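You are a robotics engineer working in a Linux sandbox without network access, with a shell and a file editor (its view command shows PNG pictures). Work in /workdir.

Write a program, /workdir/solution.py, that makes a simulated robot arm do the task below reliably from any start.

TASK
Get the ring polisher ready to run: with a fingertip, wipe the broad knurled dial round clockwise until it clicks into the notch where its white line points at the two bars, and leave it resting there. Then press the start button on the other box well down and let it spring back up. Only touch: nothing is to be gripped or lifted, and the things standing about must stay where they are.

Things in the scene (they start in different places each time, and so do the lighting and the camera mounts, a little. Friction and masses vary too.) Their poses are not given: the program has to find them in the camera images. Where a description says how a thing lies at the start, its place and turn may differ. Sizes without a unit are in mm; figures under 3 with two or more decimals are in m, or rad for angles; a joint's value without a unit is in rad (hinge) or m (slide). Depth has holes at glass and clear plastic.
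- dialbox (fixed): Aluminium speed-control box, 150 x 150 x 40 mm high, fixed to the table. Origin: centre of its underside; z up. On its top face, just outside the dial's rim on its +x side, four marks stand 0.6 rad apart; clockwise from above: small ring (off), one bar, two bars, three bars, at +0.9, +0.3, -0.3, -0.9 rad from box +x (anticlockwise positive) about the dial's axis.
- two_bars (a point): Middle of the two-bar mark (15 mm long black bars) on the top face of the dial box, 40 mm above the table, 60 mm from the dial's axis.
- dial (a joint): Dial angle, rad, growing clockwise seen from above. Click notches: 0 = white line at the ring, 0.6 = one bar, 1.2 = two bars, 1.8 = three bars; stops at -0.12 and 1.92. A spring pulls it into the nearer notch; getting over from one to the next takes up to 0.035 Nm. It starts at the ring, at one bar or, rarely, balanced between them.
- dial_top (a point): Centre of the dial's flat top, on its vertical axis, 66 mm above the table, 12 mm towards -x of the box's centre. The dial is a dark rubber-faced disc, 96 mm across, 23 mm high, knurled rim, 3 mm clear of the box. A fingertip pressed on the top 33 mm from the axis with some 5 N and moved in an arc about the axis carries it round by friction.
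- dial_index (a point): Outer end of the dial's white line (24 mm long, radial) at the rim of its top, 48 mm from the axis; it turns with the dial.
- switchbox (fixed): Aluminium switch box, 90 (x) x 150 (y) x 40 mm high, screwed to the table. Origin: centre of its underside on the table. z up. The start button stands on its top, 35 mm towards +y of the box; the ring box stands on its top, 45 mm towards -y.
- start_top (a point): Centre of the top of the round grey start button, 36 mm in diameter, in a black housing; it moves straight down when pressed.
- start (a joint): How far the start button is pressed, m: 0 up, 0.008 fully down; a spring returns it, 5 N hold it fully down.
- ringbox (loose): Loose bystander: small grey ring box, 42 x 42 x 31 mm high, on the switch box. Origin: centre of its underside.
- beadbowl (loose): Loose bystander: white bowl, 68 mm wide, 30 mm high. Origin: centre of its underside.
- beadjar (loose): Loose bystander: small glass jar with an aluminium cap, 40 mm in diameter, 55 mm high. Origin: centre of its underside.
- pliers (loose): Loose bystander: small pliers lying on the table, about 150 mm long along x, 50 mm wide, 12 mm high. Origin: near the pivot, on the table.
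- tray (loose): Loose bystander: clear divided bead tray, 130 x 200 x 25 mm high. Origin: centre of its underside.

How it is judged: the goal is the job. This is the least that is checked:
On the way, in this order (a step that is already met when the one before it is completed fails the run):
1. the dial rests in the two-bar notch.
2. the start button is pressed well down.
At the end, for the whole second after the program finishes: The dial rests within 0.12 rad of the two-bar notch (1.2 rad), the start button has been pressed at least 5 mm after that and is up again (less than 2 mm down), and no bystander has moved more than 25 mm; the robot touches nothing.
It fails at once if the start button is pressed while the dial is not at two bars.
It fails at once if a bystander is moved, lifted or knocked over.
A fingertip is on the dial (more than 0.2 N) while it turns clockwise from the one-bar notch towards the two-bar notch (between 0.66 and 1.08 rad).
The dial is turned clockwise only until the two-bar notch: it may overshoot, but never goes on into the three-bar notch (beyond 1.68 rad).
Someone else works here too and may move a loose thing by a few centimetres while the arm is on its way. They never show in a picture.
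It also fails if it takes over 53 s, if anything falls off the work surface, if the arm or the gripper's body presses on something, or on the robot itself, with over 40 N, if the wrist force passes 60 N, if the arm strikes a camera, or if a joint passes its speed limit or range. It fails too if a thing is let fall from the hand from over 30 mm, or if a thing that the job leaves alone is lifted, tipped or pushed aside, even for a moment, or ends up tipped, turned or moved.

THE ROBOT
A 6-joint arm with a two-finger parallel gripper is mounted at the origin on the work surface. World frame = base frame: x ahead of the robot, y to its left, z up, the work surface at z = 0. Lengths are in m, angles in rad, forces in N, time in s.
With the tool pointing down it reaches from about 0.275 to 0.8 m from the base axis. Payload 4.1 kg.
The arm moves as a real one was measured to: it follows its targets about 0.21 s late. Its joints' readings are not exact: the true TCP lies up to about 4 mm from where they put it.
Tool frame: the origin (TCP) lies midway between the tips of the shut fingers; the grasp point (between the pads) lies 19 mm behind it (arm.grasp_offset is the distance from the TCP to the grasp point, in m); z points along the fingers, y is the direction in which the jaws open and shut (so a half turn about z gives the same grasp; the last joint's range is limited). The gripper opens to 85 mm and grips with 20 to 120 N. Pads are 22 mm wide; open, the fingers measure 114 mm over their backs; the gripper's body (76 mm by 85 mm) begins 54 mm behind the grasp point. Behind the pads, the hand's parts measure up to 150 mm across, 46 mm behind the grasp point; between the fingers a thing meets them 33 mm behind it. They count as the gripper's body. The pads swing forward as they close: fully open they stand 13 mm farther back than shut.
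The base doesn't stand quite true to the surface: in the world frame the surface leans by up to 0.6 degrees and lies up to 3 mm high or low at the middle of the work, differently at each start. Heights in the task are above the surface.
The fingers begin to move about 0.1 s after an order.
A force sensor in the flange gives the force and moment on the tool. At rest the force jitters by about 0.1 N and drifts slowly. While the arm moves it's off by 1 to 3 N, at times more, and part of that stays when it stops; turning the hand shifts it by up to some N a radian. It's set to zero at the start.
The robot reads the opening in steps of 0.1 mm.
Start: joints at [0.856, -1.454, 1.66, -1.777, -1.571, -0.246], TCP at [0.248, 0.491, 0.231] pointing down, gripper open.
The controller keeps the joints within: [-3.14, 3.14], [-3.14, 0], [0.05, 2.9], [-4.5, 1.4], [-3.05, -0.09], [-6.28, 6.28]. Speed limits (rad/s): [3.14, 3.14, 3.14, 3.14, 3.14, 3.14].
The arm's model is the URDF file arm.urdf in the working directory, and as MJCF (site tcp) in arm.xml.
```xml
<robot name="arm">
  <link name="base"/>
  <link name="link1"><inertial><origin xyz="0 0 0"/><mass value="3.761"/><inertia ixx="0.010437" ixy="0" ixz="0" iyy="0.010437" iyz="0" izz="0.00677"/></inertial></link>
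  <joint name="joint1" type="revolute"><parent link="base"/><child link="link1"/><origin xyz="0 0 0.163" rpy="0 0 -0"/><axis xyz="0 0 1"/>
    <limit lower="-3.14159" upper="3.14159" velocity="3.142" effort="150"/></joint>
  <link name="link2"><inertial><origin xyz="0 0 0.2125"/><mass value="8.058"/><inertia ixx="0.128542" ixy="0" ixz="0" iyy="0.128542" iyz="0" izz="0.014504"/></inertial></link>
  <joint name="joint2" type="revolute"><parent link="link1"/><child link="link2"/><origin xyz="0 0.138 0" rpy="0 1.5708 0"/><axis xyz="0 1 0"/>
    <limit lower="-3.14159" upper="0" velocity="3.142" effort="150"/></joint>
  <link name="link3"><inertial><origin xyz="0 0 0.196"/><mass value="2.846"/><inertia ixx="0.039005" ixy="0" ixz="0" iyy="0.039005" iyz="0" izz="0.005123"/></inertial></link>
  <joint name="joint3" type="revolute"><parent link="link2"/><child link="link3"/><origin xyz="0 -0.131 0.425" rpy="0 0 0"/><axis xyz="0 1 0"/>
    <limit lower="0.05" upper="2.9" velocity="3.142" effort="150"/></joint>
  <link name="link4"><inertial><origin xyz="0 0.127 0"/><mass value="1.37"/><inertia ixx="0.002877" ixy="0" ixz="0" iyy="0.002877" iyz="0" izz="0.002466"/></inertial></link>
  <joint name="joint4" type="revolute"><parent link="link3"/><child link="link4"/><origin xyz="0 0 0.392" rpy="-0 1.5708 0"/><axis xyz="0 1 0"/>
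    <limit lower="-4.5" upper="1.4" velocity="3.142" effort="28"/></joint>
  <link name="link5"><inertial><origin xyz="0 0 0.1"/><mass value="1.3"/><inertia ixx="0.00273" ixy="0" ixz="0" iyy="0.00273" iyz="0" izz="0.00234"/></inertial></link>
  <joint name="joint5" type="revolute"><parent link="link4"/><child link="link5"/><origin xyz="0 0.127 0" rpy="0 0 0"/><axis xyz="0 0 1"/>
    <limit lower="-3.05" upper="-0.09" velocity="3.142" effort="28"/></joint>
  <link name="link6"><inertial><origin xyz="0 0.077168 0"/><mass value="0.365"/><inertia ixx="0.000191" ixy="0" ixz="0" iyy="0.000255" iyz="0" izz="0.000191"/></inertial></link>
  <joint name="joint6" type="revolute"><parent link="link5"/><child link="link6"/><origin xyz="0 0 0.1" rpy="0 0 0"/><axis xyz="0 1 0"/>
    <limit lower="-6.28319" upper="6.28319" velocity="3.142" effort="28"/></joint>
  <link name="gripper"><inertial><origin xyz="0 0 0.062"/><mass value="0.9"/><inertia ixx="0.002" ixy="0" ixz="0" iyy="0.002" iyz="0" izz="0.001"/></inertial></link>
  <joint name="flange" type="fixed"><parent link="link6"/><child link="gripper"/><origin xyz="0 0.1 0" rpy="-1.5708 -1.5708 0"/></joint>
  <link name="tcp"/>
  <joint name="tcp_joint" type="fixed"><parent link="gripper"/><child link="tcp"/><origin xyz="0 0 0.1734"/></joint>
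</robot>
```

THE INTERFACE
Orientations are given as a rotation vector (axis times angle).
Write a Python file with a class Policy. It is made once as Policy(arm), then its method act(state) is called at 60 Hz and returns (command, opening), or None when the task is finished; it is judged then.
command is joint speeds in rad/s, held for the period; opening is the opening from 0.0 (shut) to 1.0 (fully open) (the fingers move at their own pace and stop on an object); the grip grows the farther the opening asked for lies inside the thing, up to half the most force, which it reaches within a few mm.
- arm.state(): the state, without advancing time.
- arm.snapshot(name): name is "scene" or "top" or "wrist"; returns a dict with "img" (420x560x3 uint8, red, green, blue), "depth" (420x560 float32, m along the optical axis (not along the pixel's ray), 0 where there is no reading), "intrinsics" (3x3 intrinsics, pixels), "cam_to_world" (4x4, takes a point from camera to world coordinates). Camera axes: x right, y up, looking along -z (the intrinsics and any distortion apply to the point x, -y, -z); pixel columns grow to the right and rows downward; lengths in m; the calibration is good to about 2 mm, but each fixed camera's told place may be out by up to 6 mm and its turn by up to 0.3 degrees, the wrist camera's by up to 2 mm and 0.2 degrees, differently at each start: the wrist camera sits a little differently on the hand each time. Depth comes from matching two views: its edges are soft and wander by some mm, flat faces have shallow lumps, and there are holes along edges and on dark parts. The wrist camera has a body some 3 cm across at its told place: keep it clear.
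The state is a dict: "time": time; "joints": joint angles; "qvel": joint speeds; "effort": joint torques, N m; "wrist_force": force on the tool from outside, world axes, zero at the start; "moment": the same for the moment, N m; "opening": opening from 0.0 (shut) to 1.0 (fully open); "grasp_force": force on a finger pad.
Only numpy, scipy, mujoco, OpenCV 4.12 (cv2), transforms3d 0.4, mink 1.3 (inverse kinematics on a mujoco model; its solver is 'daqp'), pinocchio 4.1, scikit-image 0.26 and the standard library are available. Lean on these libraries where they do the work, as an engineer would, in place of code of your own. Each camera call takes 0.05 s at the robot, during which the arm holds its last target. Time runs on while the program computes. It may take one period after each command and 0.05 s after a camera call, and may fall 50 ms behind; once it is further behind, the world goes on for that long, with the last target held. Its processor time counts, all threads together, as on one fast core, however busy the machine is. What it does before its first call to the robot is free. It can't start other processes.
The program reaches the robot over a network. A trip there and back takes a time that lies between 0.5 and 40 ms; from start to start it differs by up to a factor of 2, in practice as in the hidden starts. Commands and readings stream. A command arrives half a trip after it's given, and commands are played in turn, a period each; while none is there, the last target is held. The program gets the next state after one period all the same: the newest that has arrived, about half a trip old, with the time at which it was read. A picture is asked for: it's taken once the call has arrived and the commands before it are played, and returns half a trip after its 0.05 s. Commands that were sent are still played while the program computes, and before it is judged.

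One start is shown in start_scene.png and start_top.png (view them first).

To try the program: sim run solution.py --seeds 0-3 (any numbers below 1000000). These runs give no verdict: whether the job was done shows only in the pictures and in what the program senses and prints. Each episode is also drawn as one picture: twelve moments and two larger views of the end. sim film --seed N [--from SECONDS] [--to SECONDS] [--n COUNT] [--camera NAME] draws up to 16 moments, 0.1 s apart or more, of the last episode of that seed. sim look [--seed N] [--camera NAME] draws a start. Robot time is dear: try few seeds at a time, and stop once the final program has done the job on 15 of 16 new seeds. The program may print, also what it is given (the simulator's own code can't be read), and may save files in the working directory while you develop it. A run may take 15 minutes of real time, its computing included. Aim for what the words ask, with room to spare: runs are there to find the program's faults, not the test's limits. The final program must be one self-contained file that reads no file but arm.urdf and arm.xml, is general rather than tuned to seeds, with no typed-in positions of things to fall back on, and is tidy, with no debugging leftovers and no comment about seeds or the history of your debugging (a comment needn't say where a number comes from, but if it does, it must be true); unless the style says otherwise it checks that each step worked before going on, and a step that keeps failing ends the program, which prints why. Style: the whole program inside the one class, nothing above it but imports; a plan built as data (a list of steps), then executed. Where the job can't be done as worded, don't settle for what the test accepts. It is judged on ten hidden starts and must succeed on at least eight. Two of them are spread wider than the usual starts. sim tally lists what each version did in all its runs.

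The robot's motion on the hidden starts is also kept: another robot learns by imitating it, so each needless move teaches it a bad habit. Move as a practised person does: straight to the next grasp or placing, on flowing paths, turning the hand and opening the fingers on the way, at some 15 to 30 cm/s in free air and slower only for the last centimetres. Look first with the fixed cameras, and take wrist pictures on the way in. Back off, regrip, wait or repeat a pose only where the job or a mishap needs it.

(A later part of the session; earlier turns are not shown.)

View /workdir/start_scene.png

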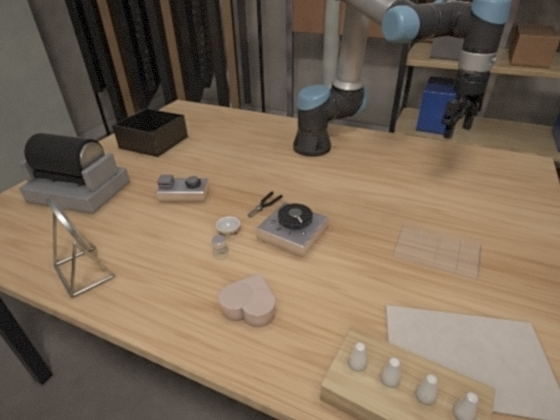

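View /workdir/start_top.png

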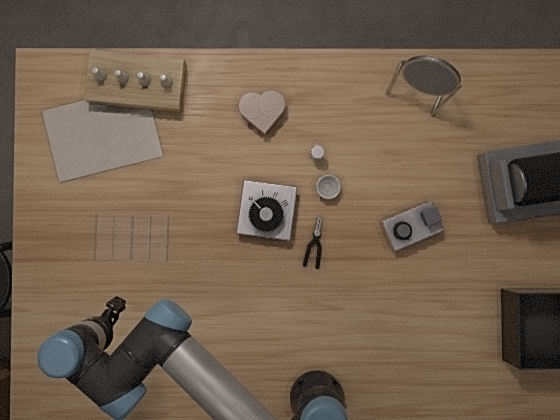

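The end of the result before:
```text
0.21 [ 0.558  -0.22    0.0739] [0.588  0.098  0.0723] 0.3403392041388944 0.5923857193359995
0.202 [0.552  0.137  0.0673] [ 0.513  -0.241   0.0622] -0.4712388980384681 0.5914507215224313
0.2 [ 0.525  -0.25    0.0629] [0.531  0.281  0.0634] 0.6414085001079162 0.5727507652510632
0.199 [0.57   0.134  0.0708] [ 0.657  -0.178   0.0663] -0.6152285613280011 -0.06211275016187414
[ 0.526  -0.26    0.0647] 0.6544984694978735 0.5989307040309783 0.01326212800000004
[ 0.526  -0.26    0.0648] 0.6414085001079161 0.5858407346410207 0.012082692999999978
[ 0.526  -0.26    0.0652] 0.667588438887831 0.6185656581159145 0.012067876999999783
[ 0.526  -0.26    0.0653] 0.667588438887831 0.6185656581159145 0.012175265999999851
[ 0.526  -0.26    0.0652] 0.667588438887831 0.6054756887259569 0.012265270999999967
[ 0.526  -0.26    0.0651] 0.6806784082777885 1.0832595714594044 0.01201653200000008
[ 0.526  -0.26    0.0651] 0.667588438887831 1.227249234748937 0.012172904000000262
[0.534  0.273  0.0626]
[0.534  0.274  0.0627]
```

```bash
cd /workdir; cat solution.py dev/tail.py > dev/logged.py; sim run dev/logged.py --seeds 0-2
cat > dev/f.py <<'E'
import pickle,glob,sys,numpy as np
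np.set_printoptions(precision=4,suppress=True,linewidth=200)
log,shots,ev=pickle.load(open(sorted(glob.glob('data/r_*'))[int(sys.argv[1])],'rb'));L=np.array(log)
print(ev,[s[0] for s in shots])
v=np.r_[0,np.linalg.norm(np.diff(L[:,5:8],axis=0),axis=1)/np.maximum(np.diff(L[:,0]),1e-3)]
for r,w in list(zip(L,v))[::5]: print('%.2f'%r[0],np.round(r[5:8]*1e3,1),'yaw %.2f v %.3f dz %.2f'%(r[8],w,(r[7]-r[3])*1e3),np.round(r[9:13],1))
E
python dev/f.py -1
```

```text
seed 0: ran (11.67 s, 0.17 s of it while the program computed)
  peaks (forces smoothed over 0.04 s; joint_speed as a share of its limit): {'wrist_N': 15.36, 'joint_speed': 0.36}
  printed:
    yaw -0.615; dial [0.561 0.134 0.067] corr [-9.   0.  -3.4]; yaw -0.641; t4.26 angle 0.010; t6.15 angle 1.227; t6.62 angle 1.240; button [ 0.652 -0.181  0.063] corr [-5.  -3.  -2.9]; Done: the dial is at two bars and the start button was pressed.
    wipe F min/med/max [ 2.5  7.7 11.2]; off -0.7 depth 7.7 [0.0, 0.0, 3.2, 4.3, 6.2, 6.6, 8.9, 9.5, 10.3]
seed 1: ran (12.91 s, 0.13 s of it while the program computed)
  peaks (forces smoothed over 0.04 s; joint_speed as a share of its limit): {'wrist_N': 14.88, 'joint_speed': 0.25}
  printed:
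    yaw 0.641; dial [ 0.525 -0.26   0.065] corr [  0.  -10.    1.9]; yaw 0.654; t5.30 angle 0.612; t6.65 angle 1.201; t7.13 angle 1.214; button [0.533 0.272 0.062] corr [ 2.  -9.  -1.2]; Done: the dial is at two bars and the start button was pressed.
    wipe F min/med/max [3.9 4.7 7. ]; off -0.3 depth 8.3 [0.0, 0.0, 4.4, 5.3, 6.7, 7.1, 10.1, 10.7, 11.6]
seed 2: ran (11.27 s, 0.26 s of it while the program computed)
  peaks (forces smoothed over 0.04 s; joint_speed as a share of its limit): {'wrist_N': 23.56, 'joint_speed': 0.27}
  printed:
    yaw -0.471; dial [0.543 0.134 0.064] corr [-9.  -3.  -3.4]; yaw -0.484; t4.26 angle 0.553; t5.66 angle 1.201; t6.13 angle 1.221; button [ 0.506 -0.244  0.059] corr [-7.  -3.  -3.2]; Done: the dial is at two bars and the start button was pressed.
    wipe F min/med/max [-0.5  8.2 15.5]; off -0.4 depth 7.9 [0.0, 0.0, 3.3, 4.3, 5.7, 6.1, 8.5, 9.1, 9.9]
seed 0 drawn, picture: /workdir/pics/film_8_0.png
seed 1 drawn, picture: /workdir/pics/film_8_1.png
seed 2 drawn, picture: /workdir/pics/film_8_2.png
3 run
[(0.0, 'find the boxes'), (0.0, 'reach the dial'), (4.3667, 'touch the dial'), (5.3, 'wipe to two bars'), (6.65, 'leave the dial'), (7.1333, 'reach the button'), (10.0583, 'press the button'), (10.7417, 'release the button')] [0.0, 3.25, 5.3, 6.65, 7.1333, 8.925, 11.5583]
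0.00 [248.5 490.7 231.3] yaw 1.10 v 0.000 dz 0.01 [0. 0. 0. 0.]
0.27 [248.5 490.6 231.3] yaw 1.10 v 0.002 dz 0.20 [-0.1  0.2 -0.  -0.2]
0.35 [248.7 489.9 231.3] yaw 1.10 v 0.018 dz 0.61 [-0.2  0.8  0.5  0.3]
0.43 [249.6 486.8 231. ] yaw 1.10 v 0.053 dz 1.15 [-0.4  1.  -0.1  0. ]
0.52 [251.6 480.4 230.7] yaw 1.10 v 0.101 dz 1.94 [-1.2  1.9  0.7  0.8]
0.60 [254.9 469.9 230.2] yaw 1.10 v 0.154 dz 2.80 [-0.2  1.5  0.1  0.3]
0.68 [259.5 455.1 229.4] yaw 1.10 v 0.206 dz 3.51 [-0.2  1.8 -1.1 -1.1]
0.77 [265.2 437.1 228.3] yaw 1.09 v 0.237 dz 4.05 [ 0.2  1.6 -0.6 -1.5]
0.85 [271.4 417.4 227.1] yaw 1.08 v 0.255 dz 4.46 [-1.  -0.1 -0.4 -0.1]
0.93 [277.8 396.7 225.7] yaw 1.07 v 0.264 dz 4.77 [-1.3  0.6 -0.6 -0.6]
1.02 [284.3 375.6 224.1] yaw 1.06 v 0.267 dz 5.01 [-0.1 -0.6  0.9  1.2]
1.10 [290.9 354.3 222.4] yaw 1.05 v 0.268 dz 5.20 [-1.9  0.2 -0.1  0.3]
1.18 [297.4 332.9 220.6] yaw 1.03 v 0.270 dz 5.38 [-1.9 -0.  -0.7 -1.2]
1.27 [304.  311.5 218.8] yaw 1.01 v 0.269 dz 5.54 [-0.   0.8  0.7  0.5]
1.35 [310.6 290.1 216.8] yaw 0.99 v 0.269 dz 5.70 [-0.7 -0.1  0.6  0.8]
1.43 [317.2 268.7 214.8] yaw 0.97 v 0.271 dz 5.86 [ 2.3  1.6 -1.9 -1. ]
1.52 [323.8 247.4 212.7] yaw 0.95 v 0.269 dz 6.02 [-0.7 -0.9  0.5  0. ]
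1.60 [330.5 226.  210.5] yaw 0.93 v 0.269 dz 6.19 [-2.   1.9 -1.6 -1.4]
1.68 [337.2 204.7 208.3] yaw 0.90 v 0.271 dz 6.38 [-1.7 -0.1  0.1  0. ]
1.77 [343.8 183.4 205.9] yaw 0.88 v 0.269 dz 6.58 [-2.4  0.5  0.4 -0.1]
1.85 [350.5 162.2 203.5] yaw 0.86 v 0.269 dz 6.80 [-0.5  0.5  3.2  2.7]
1.93 [357.2 140.9 201. ] yaw 0.83 v 0.270 dz 7.05 [ 0.3  0.4 -0.5  0.3]
2.02 [364.  119.7 198.4] yaw 0.80 v 0.269 dz 7.32 [-2.  -0.3 -0.5 -0.6]
2.10 [370.7  98.5 195.7] yaw 0.78 v 0.268 dz 7.62 [-1.7 -0.1  0.1  0.1]
2.18 [377.5  77.3 192.9] yaw 0.75 v 0.270 dz 7.96 [-0.6  0.8 -0.5 -0.8]
2.27 [384.3  56.1 190. ] yaw 0.73 v 0.269 dz 8.36 [-0.6 -0.6  1.1  0.2]
2.35 [391.1  35.  187. ] yaw 0.70 v 0.269 dz 8.79 [-2.   0.   0.9  0.8]
2.43 [398.   13.8 183.8] yaw 0.68 v 0.270 dz 9.29 [-3.2 -2.2  0.   0.6]
2.52 [404.8  -7.3 180.5] yaw 0.65 v 0.269 dz 9.84 [-2.8 -0.2  2.   1.2]
2.60 [411.7 -28.4 177. ] yaw 0.63 v 0.269 dz 10.46 [-3.2  0.2  0.6  0.3]
2.68 [418.7 -49.4 173.3] yaw 0.61 v 0.271 dz 11.18 [-2.5 -1.9  1.3  1.6]
2.77 [425.6 -70.4 169.4] yaw 0.59 v 0.269 dz 12.01 [-3.8 -0.5  1.1  1.6]
2.85 [432.6 -91.4 165.2] yaw 0.57 v 0.269 dz 12.99 [-2.  -1.   0.3  0.5]
2.93 [ 439.6 -112.3  160.7] yaw 0.55 v 0.271 dz 14.17 [-3.9 -0.8  1.5  0.8]
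3.02 [ 446.7 -133.1  155.8] yaw 0.54 v 0.269 dz 15.66 [-2.9 -1.  -0.5 -0.3]
3.10 [ 453.9 -153.7  150.4] yaw 0.53 v 0.269 dz 17.60 [-3.3 -1.2 -0.2 -0.7]
3.18 [ 461.  -174.2  144.4] yaw 0.51 v 0.271 dz 20.34 [-3.3 -0.9 -0.1  0.2]
3.32 [ 472.5 -206.1  132.8] yaw 0.50 v 0.267 dz 18.56 [-3.3 -1.6 -0.9 -1. ]
3.40 [ 478.2 -222.1  125.6] yaw 0.50 v 0.203 dz 20.12 [-2.8 -1.7  0.5 -0. ]
3.48 [ 483.2 -236.5  118.5] yaw 0.49 v 0.201 dz 21.41 [-2.5 -0.8 -0.4  0.1]
3.57 [ 487.5 -249.7  110.8] yaw 0.49 v 0.181 dz 21.03 [-4.3 -1.7 -1.5 -1.1]
3.65 [ 490.8 -260.   102.8] yaw 0.49 v 0.147 dz 18.95 [-3.1 -1.4 -1.4 -1.3]
3.73 [ 492.9 -266.9   95.3] yaw 0.49 v 0.112 dz 15.92 [-2.9 -1.  -0.4 -0.2]
3.82 [ 494.3 -271.    88.7] yaw 0.49 v 0.083 dz 12.75 [-2.3 -1.2 -0.5 -0.2]
3.90 [ 495.  -273.3   83.4] yaw 0.49 v 0.062 dz 9.91 [-4.  -0.9 -0.  -0. ]
3.98 [ 495.5 -274.4   79.3] yaw 0.49 v 0.048 dz 7.62 [-3.6 -0.6 -0.1 -0.5]
4.07 [ 495.7 -275.    76. ] yaw 0.49 v 0.035 dz 5.73 [-2.8 -0.3  0.2  0.2]
4.15 [ 495.8 -275.3   73.5] yaw 0.49 v 0.026 dz 4.28 [-2.9 -1.2  0.3  0.1]
4.23 [ 495.8 -275.4   71.7] yaw 0.49 v 0.020 dz 3.20 [-3.1 -1.6  0.1  0.1]
4.32 [ 495.9 -275.5   70.3] yaw 0.49 v 0.014 dz 2.38 [-3.  -1.1  0.2  0.2]
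4.40 [ 495.9 -275.5   69.3] yaw 0.49 v 0.011 dz 1.77 [-3.6 -1.   0.5  0.2]
4.48 [ 495.9 -275.5   68.5] yaw 0.49 v 0.008 dz 1.42 [-3.5 -1.   0.3 -0.1]
4.57 [ 495.9 -275.6   68. ] yaw 0.49 v 0.007 dz 1.25 [-3.2 -0.9  0.1 -0. ]
4.65 [ 495.9 -275.6   67.5] yaw 0.49 v 0.006 dz 1.17 [-3.2 -1.6  0.5  0.1]
4.73 [ 495.9 -275.6   67. ] yaw 0.49 v 0.006 dz 1.14 [-3.3 -1.2  0.3  0. ]
4.82 [ 495.9 -275.6   66.6] yaw 0.49 v 0.005 dz 1.12 [-3.2 -0.6  0.1  0.1]
4.90 [ 495.9 -275.6   66.2] yaw 0.49 v 0.005 dz 1.11 [-3.4 -1.1  0.7  0.2]
4.98 [ 495.9 -275.6   65.7] yaw 0.49 v 0.005 dz 1.11 [-3.7 -1.7  0.6  0.2]
5.07 [ 495.9 -275.6   65.3] yaw 0.49 v 0.005 dz 1.11 [-3.4 -1.4  0.6  0.3]
5.15 [ 495.9 -275.6   64.9] yaw 0.49 v 0.005 dz 1.11 [-3.2 -1.1  0.8  0.5]
5.23 [ 495.9 -275.6   64.5] yaw 0.49 v 0.004 dz 0.88 [-3.8 -0.4  3.8  2.4]
5.37 [ 496.  -275.8   64.4] yaw 0.49 v 0.001 dz 0.33 [-4.8 -0.6  7.3  6.8]
5.45 [ 496.  -275.8   64.4] yaw 0.49 v 0.000 dz 0.34 [-4.7 -1.1  5.9  5.8]
5.53 [ 496.  -275.7   64.5] yaw 0.49 v 0.003 dz 0.35 [-3.9 -1.   6.   5.8]
5.62 [ 495.8 -275.3   64.5] yaw 0.47 v 0.007 dz 0.37 [-4.2 -0.7  4.9  4.7]
5.70 [ 495.5 -274.6   64.5] yaw 0.45 v 0.011 dz 0.40 [-3.9 -1.5  4.3  4.1]
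5.78 [ 495.  -273.5   64.5] yaw 0.41 v 0.015 dz 0.42 [-3.3 -1.3  4.   4. ]
5.87 [ 494.5 -272.1   64.5] yaw 0.37 v 0.019 dz 0.45 [-3.3 -1.6  4.6  4.3]
5.95 [ 493.9 -270.4   64.5] yaw 0.31 v 0.022 dz 0.47 [-4.9 -1.5  3.9  3.9]
6.03 [ 493.4 -268.5   64.5] yaw 0.25 v 0.025 dz 0.49 [-4.3 -2.5  5.8  5. ]
6.12 [ 493.  -266.5   64.5] yaw 0.19 v 0.025 dz 0.49 [-4.4 -0.4  5.1  5. ]
6.20 [ 492.7 -264.4   64.5] yaw 0.13 v 0.025 dz 0.50 [-5.2  0.4  5.8  5.6]
6.28 [ 492.5 -262.3   64.5] yaw 0.07 v 0.024 dz 0.50 [-4.6 -0.1  5.1  5.4]
6.37 [ 492.5 -260.4   64.5] yaw 0.01 v 0.021 dz 0.53 [-4.9  0.   4.3  4.2]
6.45 [ 492.6 -258.8   64.5] yaw -0.04 v 0.017 dz 0.54 [-3.5 -0.1  4.3  4.7]
6.53 [ 492.6 -257.6   64.5] yaw -0.08 v 0.013 dz 0.56 [-3.6  0.1  4.4  4.3]
6.62 [ 492.7 -256.8   64.5] yaw -0.10 v 0.007 dz 0.58 [-3.5 -0.1  4.1  3.9]
6.75 [ 492.8 -256.3   64.5] yaw -0.12 v 0.002 dz -1.37 [-3.2 -0.3  4.7  4.6]
6.83 [ 492.6 -256.1   64.6] yaw -0.12 v 0.007 dz -7.98 [-5.9 -0.4 -0.1  0.4]
6.92 [ 492.2 -255.7   66.2] yaw -0.12 v 0.035 dz -16.52 [-7.4  0.1 -1.1 -1.3]
7.00 [ 492.2 -254.4   71. ] yaw -0.13 v 0.077 dz -21.61 [-6.9 -1.  -0.8 -1.1]
7.08 [ 492.5 -249.7   78.4] yaw -0.12 v 0.125 dz -22.95 [-7.  -1.   0.3 -0.3]
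7.22 [ 493.6 -230.6   92.7] yaw -0.11 v 0.183 dz -15.59 [-6.9 -0.6 -1.  -1. ]
7.31 [ 494.1 -218.2   99.1] yaw -0.11 v 0.172 dz -14.81 [-7.4 -1.8  0.3 -0.2]
7.39 [ 494.8 -203.1  104.8] yaw -0.10 v 0.210 dz -13.76 [-7.3 -2.2 -0.3 -0.3]
7.47 [ 495.8 -184.8  110.2] yaw -0.08 v 0.239 dz -12.29 [-6.1 -0.9  2.1  1.8]
7.56 [ 496.9 -164.7  115.1] yaw -0.06 v 0.256 dz -10.75 [-7.1 -1.4 -0.4 -0.1]
7.64 [ 498.  -143.5  119.4] yaw -0.03 v 0.262 dz -9.31 [-7.7 -1.1  0.5 -0.1]
7.72 [ 499.1 -121.7  123.2] yaw -0.00 v 0.266 dz -7.99 [-5.6 -1.4  0.6  0.3]
7.81 [500.3 -99.7 126.5] yaw 0.03 v 0.270 dz -6.76 [-6.8  0.1  1.8  1.6]
7.89 [501.4 -77.5 129.2] yaw 0.06 v 0.268 dz -5.69 [-5.9 -0.4 -0.5 -0.6]
7.97 [502.6 -55.3 131.5] yaw 0.10 v 0.268 dz -4.63 [-5.2 -0.1  1.1  0.7]
8.06 [503.9 -32.9 133.5] yaw 0.13 v 0.270 dz -3.60 [-6.9  1.7  0.1 -0.7]
8.14 [505.2 -10.6 135. ] yaw 0.17 v 0.269 dz -2.54 [-5.  -1.   0.9  0.3]
8.22 [506.6  11.8 136.1] yaw 0.21 v 0.269 dz -1.47 [-5.6 -0.7 -0.3 -1.3]
8.31 [508.   34.1 136.9] yaw 0.24 v 0.270 dz -0.32 [-6.2  0.3  0.9  1. ]
8.39 [509.5  56.5 137.2] yaw 0.28 v 0.269 dz 0.88 [-4.5 -1.8  0.9  1.4]
8.47 [511.   78.9 137.1] yaw 0.31 v 0.269 dz 2.30 [-3.5 -0.9 -1.7 -1.3]
8.56 [512.6 101.3 136.5] yaw 0.35 v 0.271 dz 3.89 [-4.6 -0.5 -0.6 -1. ]
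8.64 [514.3 123.6 135.4] yaw 0.38 v 0.269 dz 5.77 [-4.7 -1.1  0.2 -0.2]
8.72 [516.1 145.9 133.6] yaw 0.40 v 0.269 dz 8.12 [-3.5 -1.6 -0.4 -0.7]
8.81 [518.1 168.1 131.1] yaw 0.43 v 0.270 dz 11.20 [-2.6 -1.9  0.1 -0.4]
8.89 [520.1 190.2 127.5] yaw 0.45 v 0.269 dz 15.57 [-4.4 -2.6 -0.9 -0.5]
9.03 [523.5 223.6 119.2] yaw 0.47 v 0.231 dz 16.90 [-3.5 -1.  -0.9 -1.5]
9.11 [525.1 239.2 113.5] yaw 0.48 v 0.187 dz 21.21 [-3.7 -1.5  0.5 -0.1]
9.19 [527.1 251.3 106.3] yaw 0.48 v 0.161 dz 23.05 [-2.8 -0.7  1.3  0.7]
9.28 [529.  259.9  97.9] yaw 0.48 v 0.137 dz 21.93 [-3.4 -0.1  0.3  0.3]
9.36 [530.5 265.4  89.3] yaw 0.48 v 0.115 dz 18.95 [-3.6 -1.6  0.1 -0.1]
9.44 [531.5 268.6  81.7] yaw 0.47 v 0.091 dz 15.40 [-3.7 -0.7  0.7  0.1]
9.53 [532.2 270.3  75.3] yaw 0.47 v 0.072 dz 12.05 [-3.9 -0.9 -0.3 -0.4]
9.61 [532.6 271.2  70.2] yaw 0.47 v 0.057 dz 9.27 [-3.8 -0.6  0.3  0.2]
9.69 [532.7 271.6  66.3] yaw 0.47 v 0.042 dz 6.97 [-2.5 -0.8  0.4 -0.1]
9.78 [532.9 271.8  63.3] yaw 0.47 v 0.032 dz 5.22 [-3.8 -1.2  0.7  0.5]
9.86 [532.9 271.9  61.1] yaw 0.47 v 0.023 dz 3.93 [-4.5 -1.8  2.   2. ]
9.94 [532.9 271.9  59.4] yaw 0.47 v 0.018 dz 2.96 [-5.4 -2.   2.3  2.2]
10.03 [532.9 271.9  58.2] yaw 0.47 v 0.013 dz 2.24 [-5.6 -2.4  3.   2.8]
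10.11 [532.9 271.9  57.3] yaw 0.47 v 0.010 dz 1.66 [-6.2 -2.4  4.2  3.7]
10.19 [532.9 271.9  56.6] yaw 0.47 v 0.007 dz 1.43 [-5.9 -2.2  4.1  4. ]
10.28 [532.9 271.9  56.1] yaw 0.47 v 0.006 dz 1.33 [-6.2 -3.   3.9  3.8]
10.36 [532.9 271.9  55.7] yaw 0.47 v 0.005 dz 1.29 [-6.4 -2.7  4.4  4.2]
10.44 [532.9 271.9  55.2] yaw 0.47 v 0.005 dz 1.27 [-6.3 -2.8  5.1  4.8]
10.53 [532.9 271.9  54.8] yaw 0.47 v 0.005 dz 1.26 [-7.  -2.8  4.8  4.7]
10.61 [532.9 271.9  54.4] yaw 0.47 v 0.005 dz 1.27 [-6.5 -2.6  4.8  4.6]
10.69 [532.9 271.9  54. ] yaw 0.47 v 0.005 dz 1.28 [-6.9 -3.   5.   4.8]
10.78 [532.9 271.9  53.7] yaw 0.47 v 0.002 dz -0.03 [-10.   -4.   11.4  10.7]
10.86 [533.  271.9  53.7] yaw 0.47 v 0.003 dz -6.76 [-10.2  -3.9  11.9  12.5]
10.94 [532.9 271.9  54.9] yaw 0.47 v 0.028 dz -16.51 [-5.7 -2.   4.4  4.1]
11.03 [532.9 271.9  59.5] yaw 0.47 v 0.072 dz -25.15 [-5.2 -2.2  1.6  1.5]
11.11 [533.  272.   67.5] yaw 0.47 v 0.112 dz -30.73 [-3.7 -1.1 -0.2 -0.5]
11.19 [533.1 272.   78.2] yaw 0.47 v 0.137 dz -32.10 [-4.  -0.6  0.3 -0.1]
11.28 [533.3 272.1  90.2] yaw 0.47 v 0.145 dz -28.77 [-3.2 -0.1 -0.  -0. ]
11.36 [533.3 272.1 101.7] yaw 0.47 v 0.131 dz -20.57 [-2.7 -0.5  0.3  0.1]
11.44 [533.4 272.1 110.9] yaw 0.47 v 0.095 dz -11.31 [-3.5 -2.1 -0.1 -0.5]
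11.53 [533.3 272.1 116.7] yaw 0.47 v 0.052 dz -5.59 [-3.3 -1.6 -0.3 -0.5]
```

View /workdir/pics/film_8_2.png

```bash
cd /workdir; for i in -2 -3; do python dev/f.py $i | awk 'NR==1 || ($1>3.9 && $1<6.6)'; done;  python dev/f.py -2 | tail -32;  python dev/f.py -3 | tail -32
```

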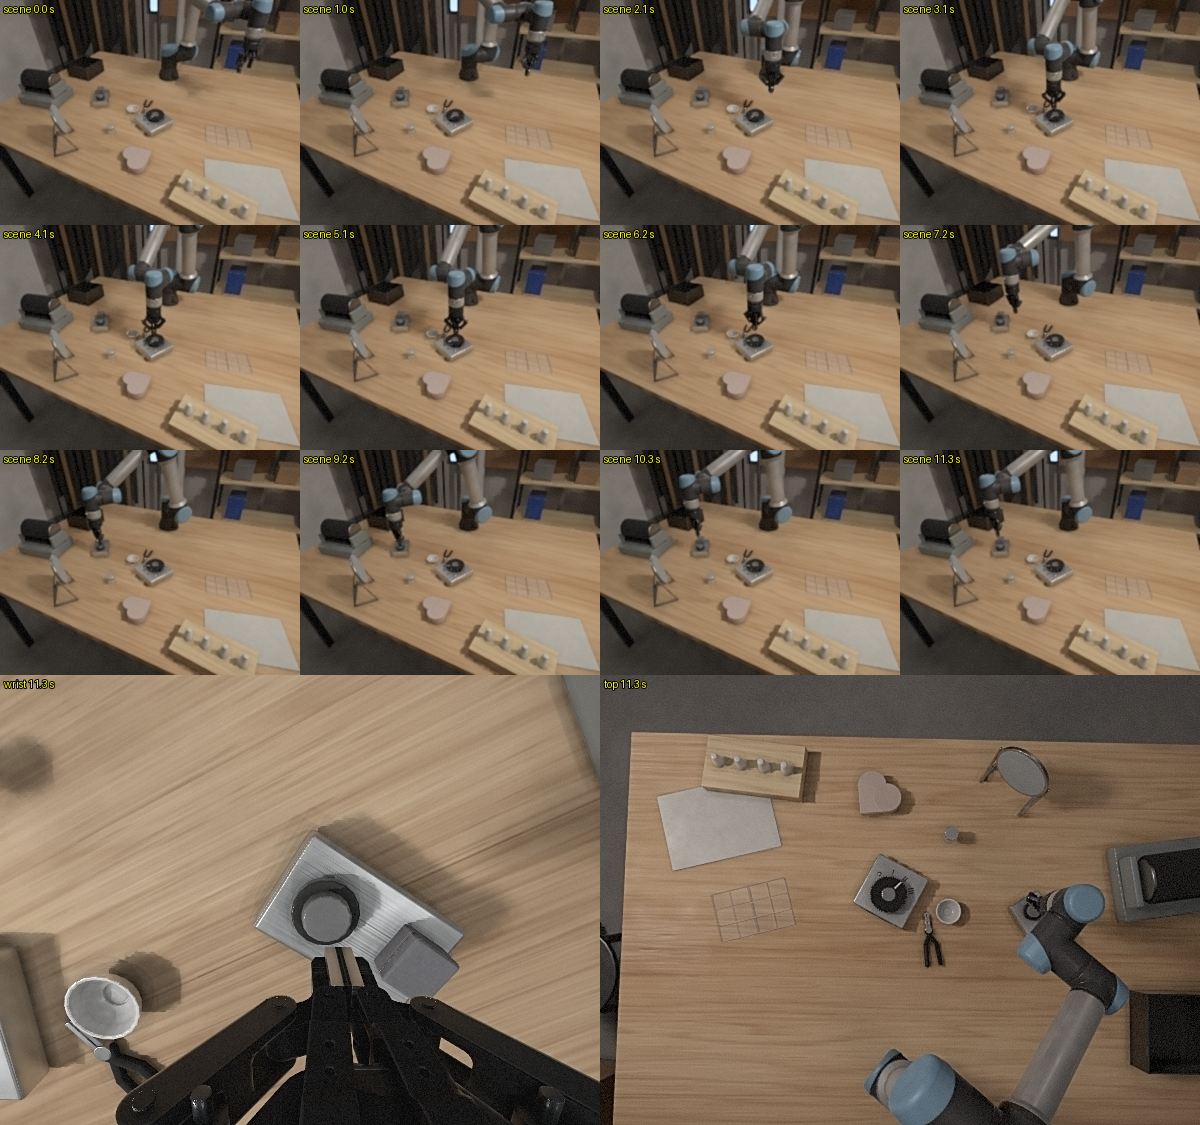

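```text
[(0.0, 'find the boxes'), (0.0, 'reach the dial'), (3.3083, 'touch the dial'), (4.2583, 'wipe to two bars'), (5.6583, 'leave the dial'), (6.1333, 'reach the button'), (8.5, 'press the button'), (9.1, 'release the button')] [0.0, 2.175, 4.2583, 5.6583, 6.1333, 7.35, 9.9167]
3.94 [515.4 115.9  64.7] yaw 0.58 v 0.005 dz 1.11 [-0.1 -0.6  0.8  0.6]
4.03 [515.4 116.   64.3] yaw 0.58 v 0.005 dz 1.11 [-0.6 -1.3  0.2  0.1]
4.11 [515.4 115.9  63.9] yaw 0.58 v 0.005 dz 1.11 [-0.6 -0.7  0.6  0.5]
4.19 [515.4 115.9  63.5] yaw 0.58 v 0.004 dz 0.88 [-1.8 -1.1  4.2  2.2]
4.33 [515.5 115.8  63.4] yaw 0.58 v 0.001 dz 0.29 [-5.1 -2.7  9.8  9.6]
4.41 [515.5 115.8  63.4] yaw 0.58 v 0.001 dz 0.28 [-4.5 -2.6  8.8  8.7]
4.49 [515.4 116.   63.4] yaw 0.57 v 0.002 dz 0.26 [-4.  -1.7  8.   7.8]
4.58 [515.2 116.3  63.4] yaw 0.56 v 0.007 dz 0.25 [-3.9 -1.7  7.7  7.3]
4.66 [514.7 117.   63.5] yaw 0.54 v 0.011 dz 0.24 [-4.8 -2.9  7.9  7.7]
4.74 [514.1 118.   63.5] yaw 0.50 v 0.016 dz 0.22 [-5.7 -4.   8.3  8.1]
4.83 [513.3 119.3  63.5] yaw 0.45 v 0.019 dz 0.20 [-7.6 -3.8  8.8  8.3]
4.91 [512.5 120.9  63.5] yaw 0.40 v 0.024 dz 0.16 [-10.5  -5.8  10.2  10.2]
4.99 [511.6 122.8  63.5] yaw 0.34 v 0.026 dz 0.10 [-13.7  -6.1  11.2  10.9]
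5.08 [510.8 124.9  63.5] yaw 0.27 v 0.027 dz 0.03 [-15.4  -5.7  13.5  13.2]
5.16 [510.1 127.2  63.5] yaw 0.20 v 0.028 dz -0.04 [-18.4  -5.7  15.3  15. ]
5.24 [509.7 129.4  63.5] yaw 0.14 v 0.027 dz -0.13 [-18.9  -4.2  14.8  14.5]
5.33 [509.3 131.5  63.6] yaw 0.07 v 0.025 dz -0.20 [-16.7  -2.8  12.6  13. ]
5.41 [510.  133.4  63.7] yaw 0.02 v 0.022 dz -0.01 [-2.4 -0.3  0.  -0.4]
5.49 [510.1 134.9  63.7] yaw -0.03 v 0.016 dz 0.06 [-2.3 -1.1 -0.1 -0.4]
5.58 [510.1 136.   63.7] yaw -0.06 v 0.011 dz 0.12 [-2.6 -0.9  0.2  0.1]
5.66 [510.1 136.6  63.7] yaw -0.08 v 0.006 dz -0.04 [-2.3 -1.6  0.4  0.3]
5.80 [510.2 137.1  63.7] yaw -0.09 v 0.002 dz -3.93 [-2.5 -2.   1.3  1.6]
5.88 [510.1 137.1  64.3] yaw -0.10 v 0.017 dz -11.85 [-1.7 -2.2 -0.4 -0.6]
5.97 [510.  136.9  67.4] yaw -0.10 v 0.052 dz -20.13 [-2.7 -0.8 -0.8 -1.2]
6.05 [510.  135.   73.6] yaw -0.10 v 0.096 dz -24.86 [-3.4 -0.1  0.4  0.1]
6.13 [509.9 129.1  82.3] yaw -0.10 v 0.148 dz -25.60 [-2.2 -0.4 -0.6 -0.9]
6.27 [509.5 111.5  96.7] yaw -0.11 v 0.163 dz -18.51 [-1.9 -2.7  0.1  0. ]
6.35 [509.   98.3 103.8] yaw -0.12 v 0.195 dz -17.16 [-2.4  2.1  0.1 -0.5]
6.43 [508.6  81.5 110.5] yaw -0.14 v 0.231 dz -15.09 [-1.4 -0.6 -0.5 -0.7]
6.52 [508.2  62.2 116.6] yaw -0.15 v 0.249 dz -12.78 [-1.6 -1.7  0.  -0. ]
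[(0.0, 'find the boxes'), (0.0, 'reach the dial'), (3.2417, 'touch the dial'), (4.2583, 'wipe to two bars'), (6.15, 'leave the dial'), (6.6167, 'reach the button'), (8.9, 'press the button'), (9.5, 'release the button')] [0.0, 2.1417, 4.2583, 6.15, 6.6167, 7.75, 10.3167]
3.94 [531.1 120.1  68. ] yaw 0.43 v 0.005 dz 1.11 [ 4.6 -2.5 -0.3 -0.3]
4.03 [531.1 120.1  67.6] yaw 0.43 v 0.005 dz 1.12 [ 4.6 -2.5  0.2  0. ]
4.11 [531.1 120.1  67.1] yaw 0.43 v 0.006 dz 1.11 [ 4.9 -2.5  0.3  0.1]
4.19 [531.1 120.1  66.8] yaw 0.43 v 0.003 dz 0.90 [ 2.4 -3.4  5.2  3.8]
4.33 [531.2 120.   66.7] yaw 0.43 v 0.000 dz 0.31 [-0.6 -4.  10.3 10.3]
4.42 [531.2 120.   66.7] yaw 0.43 v 0.000 dz 0.29 [ 0.4 -3.7  8.8  9. ]
4.50 [531.1 120.2  66.7] yaw 0.43 v 0.002 dz 0.28 [ 1.2 -3.8  7.8  7.7]
4.58 [530.9 120.5  66.7] yaw 0.42 v 0.006 dz 0.27 [ 1.4 -3.9  7.1  7. ]
4.67 [530.6 121.2  66.8] yaw 0.40 v 0.011 dz 0.27 [ 1.1 -5.1  6.5  6.6]
4.75 [530.2 122.3  66.8] yaw 0.36 v 0.016 dz 0.26 [ 0.5 -5.8  8.   7.8]
4.83 [529.6 123.8  66.8] yaw 0.31 v 0.021 dz 0.25 [ 0.2 -5.7  7.5  7.4]
4.92 [529.1 125.6  66.8] yaw 0.25 v 0.024 dz 0.23 [-0.2 -5.8  9.1  8.8]
5.00 [528.5 127.8  66.8] yaw 0.19 v 0.028 dz 0.20 [-1.3 -6.8  9.8  9.7]
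5.08 [528.1 130.4  66.8] yaw 0.11 v 0.032 dz 0.16 [-2.8 -6.5  9.3  9. ]
5.17 [527.9 133.1  66.8] yaw 0.03 v 0.034 dz 0.14 [-4.3 -8.3  9.4  9.3]
5.25 [527.9 136.   66.8] yaw -0.06 v 0.035 dz 0.10 [-3.7 -8.3 11.  10.6]
5.33 [528.1 138.9  66.8] yaw -0.14 v 0.036 dz 0.07 [-4.1 -7.  10.2  9.7]
5.42 [528.7 141.8  66.9] yaw -0.23 v 0.035 dz 0.04 [-4.6 -6.6  9.1  8.9]
5.50 [529.4 144.6  66.9] yaw -0.32 v 0.035 dz 0.02 [-3.9 -8.2  8.8  9.3]
5.58 [530.4 147.3  66.9] yaw -0.40 v 0.034 dz 0.01 [-2.1 -7.5  8.   8.4]
5.67 [531.7 149.7  67. ] yaw -0.48 v 0.031 dz 0.03 [ 1.9 -7.7  6.1  6.2]
5.75 [533.  151.7  67. ] yaw -0.56 v 0.028 dz 0.07 [ 3.8 -9.5  3.4  4. ]
5.83 [534.2 153.5  67. ] yaw -0.62 v 0.024 dz 0.12 [ 4.1 -9.8  2.5  2.8]
5.92 [535.3 154.9  67. ] yaw -0.68 v 0.020 dz 0.16 [  4.3 -10.2   3.6   3.6]
6.00 [536.2 156.   67. ] yaw -0.72 v 0.015 dz 0.19 [ 4.5 -9.6  4.   3.8]
6.08 [536.9 156.8  67. ] yaw -0.75 v 0.010 dz 0.22 [ 3.6 -9.9  3.2  3.5]
6.22 [537.4 157.3  67. ] yaw -0.77 v 0.004 dz -0.34 [  3.4 -11.5   4.2   4. ]
6.30 [537.5 157.5  67. ] yaw -0.78 v 0.002 dz -5.16 [  3.9 -11.6   2.1   2.5]
6.38 [537.5 157.3  68. ] yaw -0.78 v 0.022 dz -13.69 [  5.9 -12.9  -0.8  -0.8]
6.47 [537.6 156.9  71.6] yaw -0.78 v 0.060 dz -21.82 [  5.1 -12.7  -0.8  -1. ]
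6.55 [538.4 154.6  78.5] yaw -0.78 v 0.107 dz -26.11 [  4.5 -12.8  -1.1  -0.9]
7.27 [ 506.7 -135.8  132.9] yaw -0.38 v 0.268 dz 11.09 [-2.6 -2.4  2.3  1.5]
7.35 [ 507.3 -157.9  129.6] yaw -0.40 v 0.268 dz 17.25 [-4.4 -0.5  0.2 -0.3]
7.48 [ 508.3 -189.7  121.2] yaw -0.42 v 0.211 dz 21.01 [-2.2 -1.8  0.2  0. ]
7.57 [ 508.5 -205.3  114.5] yaw -0.43 v 0.202 dz 25.91 [-2.  -1.1  1.4  1.1]
7.65 [ 508.  -218.8  105.5] yaw -0.44 v 0.189 dz 26.42 [-2.9 -2.4  0.6  0.2]
7.73 [ 507.3 -229.1   95.5] yaw -0.44 v 0.160 dz 23.67 [-3.3 -1.8 -0.7 -1. ]
7.82 [ 506.7 -235.7   86. ] yaw -0.45 v 0.126 dz 19.55 [-3.6 -1.6  0.6  0.4]
7.90 [ 506.4 -239.7   78. ] yaw -0.45 v 0.097 dz 15.48 [-4.3 -2.3 -0.1 -0.1]
7.98 [ 506.2 -241.8   71.5] yaw -0.45 v 0.074 dz 11.89 [-3.1 -1.   0.5  0.2]
8.07 [ 506.1 -243.    66.5] yaw -0.45 v 0.055 dz 9.11 [-3.3 -0.4  0.9  0.6]
8.15 [ 506.  -243.5   62.6] yaw -0.45 v 0.042 dz 6.77 [-2.4 -1.6  0.4  0.2]
8.23 [ 506.  -243.7   59.7] yaw -0.45 v 0.031 dz 5.05 [-3.  -1.   0.3 -0.2]
8.32 [ 506.  -243.8   57.6] yaw -0.45 v 0.022 dz 3.80 [-3.5  0.4  2.1  1.7]
8.40 [ 506.  -243.8   56. ] yaw -0.45 v 0.017 dz 2.86 [-3.5  0.9  2.8  2.5]
8.48 [ 506.  -243.8   54.8] yaw -0.45 v 0.012 dz 2.11 [-3.6  0.8  3.3  2.9]
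8.57 [ 506.  -243.8   53.9] yaw -0.45 v 0.009 dz 1.65 [-4.   1.1  3.6  3.1]
8.65 [ 506.  -243.8   53.3] yaw -0.45 v 0.007 dz 1.42 [-4.2  1.2  3.9  3.5]
8.73 [ 506.  -243.8   52.8] yaw -0.45 v 0.006 dz 1.33 [-4.3  1.4  3.6  3.4]
8.82 [ 506.  -243.8   52.3] yaw -0.45 v 0.005 dz 1.28 [-4.3  1.3  4.4  4. ]
8.90 [ 506.  -243.8   51.9] yaw -0.45 v 0.005 dz 1.27 [-4.4  1.9  4.4  4.1]
8.98 [ 506.  -243.8   51.5] yaw -0.45 v 0.005 dz 1.27 [-4.7  1.7  4.9  4.3]
9.07 [ 506.  -243.8   51.1] yaw -0.45 v 0.005 dz 1.27 [-4.8  1.5  5.   4.6]
9.15 [ 506.1 -243.9   50.9] yaw -0.45 v 0.002 dz -1.00 [-7.9  3.9 12.9 11.8]
9.23 [ 506.  -243.8   51. ] yaw -0.45 v 0.005 dz -8.58 [-7.   3.3  9.1 10.1]
9.32 [ 506.  -243.8   52.7] yaw -0.45 v 0.037 dz -18.32 [-4.1  0.8  3.3  3. ]
9.40 [ 506.  -243.8   58. ] yaw -0.45 v 0.080 dz -26.42 [-3.1  0.6  1.3  1.2]
9.48 [ 506.  -244.    66.6] yaw -0.45 v 0.117 dz -31.20 [-3.1 -0.7 -1.3 -1.6]
9.57 [ 506.1 -244.1   77.6] yaw -0.45 v 0.140 dz -31.65 [-1.4 -1.4 -0.8 -1.4]
9.65 [ 506.2 -244.2   89.5] yaw -0.45 v 0.143 dz -27.40 [-1.7 -2.4  0.2 -0.7]
9.73 [ 506.3 -244.2  100.7] yaw -0.45 v 0.125 dz -18.41 [-2.5 -2.3 -0.4 -0.2]
9.82 [ 506.3 -244.2  109.2] yaw -0.45 v 0.085 dz -9.85 [-3.1 -1.8 -0.9 -0.8]
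9.90 [ 506.2 -244.2  114.3] yaw -0.45 v 0.046 dz -4.81 [-2.8 -1.4  0.  -0.6]
7.68 [618.  -83.4 136.9] yaw -0.35 v 0.270 dz 11.74 [ 5.1 -9.1  0.7 -0.4]
7.82 [ 630.4 -116.2  130.5] yaw -0.31 v 0.266 dz 15.53 [ 7.8 -8.  -0.3  0.2]
7.90 [ 636.6 -132.9  125. ] yaw -0.29 v 0.205 dz 22.34 [ 7.1 -7.2  1.3  1.3]
7.98 [ 641.8 -147.2  117.9] yaw -0.28 v 0.201 dz 26.61 [ 5.8 -9.1  0.4  0.5]
8.07 [ 645.7 -159.5  108.5] yaw -0.27 v 0.182 dz 26.42 [ 6.5 -7.7  0.2 -0.3]
8.15 [ 648.3 -168.4   98.4] yaw -0.27 v 0.153 dz 23.27 [ 6.  -9.5 -0.1 -0.3]
8.23 [ 649.9 -174.2   89. ] yaw -0.27 v 0.121 dz 19.08 [ 7.  -8.6  0.8  0.5]
8.32 [ 650.9 -177.5   81.1] yaw -0.27 v 0.092 dz 14.99 [ 6.9 -8.8  0.1 -0.1]
8.40 [ 651.4 -179.2   74.8] yaw -0.27 v 0.071 dz 11.51 [ 7.  -8.8  0.5  0.4]
8.48 [ 651.7 -180.1   69.9] yaw -0.27 v 0.054 dz 8.67 [ 7.  -8.7  0.5  0.2]
8.57 [ 651.8 -180.6   66.2] yaw -0.27 v 0.040 dz 6.50 [ 7.5 -8.4 -0.4 -0.4]
8.65 [ 651.9 -180.8   63.4] yaw -0.27 v 0.030 dz 4.85 [ 7.  -9.5 -0.5 -0.6]
8.73 [ 651.9 -180.8   61.4] yaw -0.27 v 0.022 dz 3.68 [ 6.3 -7.1  2.6  2.6]
8.82 [ 652.  -180.9   59.9] yaw -0.27 v 0.016 dz 2.81 [ 4.8 -6.5  2.3  2.5]
8.90 [ 652.  -180.8   58.8] yaw -0.27 v 0.012 dz 2.11 [ 4.5 -6.8  3.2  3.1]
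8.98 [ 652.  -180.8   57.9] yaw -0.27 v 0.009 dz 1.70 [ 4.1 -6.8  4.2  4.2]
9.07 [ 652.  -180.8   57.3] yaw -0.27 v 0.007 dz 1.50 [ 3.9 -6.8  3.9  3.9]
9.15 [ 652.  -180.8   56.8] yaw -0.27 v 0.006 dz 1.41 [ 4.1 -6.5  4.4  4.4]
9.23 [ 652.  -180.8   56.4] yaw -0.27 v 0.006 dz 1.37 [ 3.7 -6.3  4.5  4.5]
9.32 [ 652.  -180.8   55.9] yaw -0.27 v 0.005 dz 1.36 [ 3.8 -6.3  4.6  4.7]
9.40 [ 652.  -180.8   55.5] yaw -0.27 v 0.005 dz 1.37 [ 3.8 -6.3  5.   4.9]
9.48 [ 652.  -180.8   55.1] yaw -0.27 v 0.005 dz 1.38 [ 2.9 -5.8  7.8  6.5]
9.57 [ 652.  -180.9   55. ] yaw -0.27 v 0.001 dz -2.04 [ 0.4 -4.8 12.  11.6]
9.65 [ 652.  -180.8   55.2] yaw -0.27 v 0.007 dz -10.43 [ 3.4 -6.7  4.9  6.2]
9.73 [ 651.9 -180.8   57.6] yaw -0.27 v 0.046 dz -20.18 [ 5.2 -6.8  2.6  2.7]
9.82 [ 651.9 -180.9   63.5] yaw -0.27 v 0.088 dz -27.79 [ 7.  -7.4 -1.1 -0.1]
9.90 [ 652.  -181.    72.7] yaw -0.27 v 0.124 dz -31.82 [ 6.1 -7.7 -1.3 -1.2]
9.98 [ 652.1 -181.1   84.1] yaw -0.27 v 0.144 dz -31.33 [ 5.8 -7.4 -1.3 -1.5]
10.07 [ 652.3 -181.1   96.1] yaw -0.27 v 0.142 dz -26.05 [ 7.3 -7.7 -0.9 -0.8]
10.15 [ 652.3 -181.1  107. ] yaw -0.27 v 0.119 dz -16.44 [ 7.2 -7.3 -0.7 -1.1]
10.23 [ 652.3 -181.2  114.9] yaw -0.27 v 0.077 dz -8.53 [ 6.1 -7.7  0.4  0.4]
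10.32 [ 652.2 -181.1  119.3] yaw -0.27 v 0.039 dz -4.10 [ 6.9 -9.   0.1  0.3]
```

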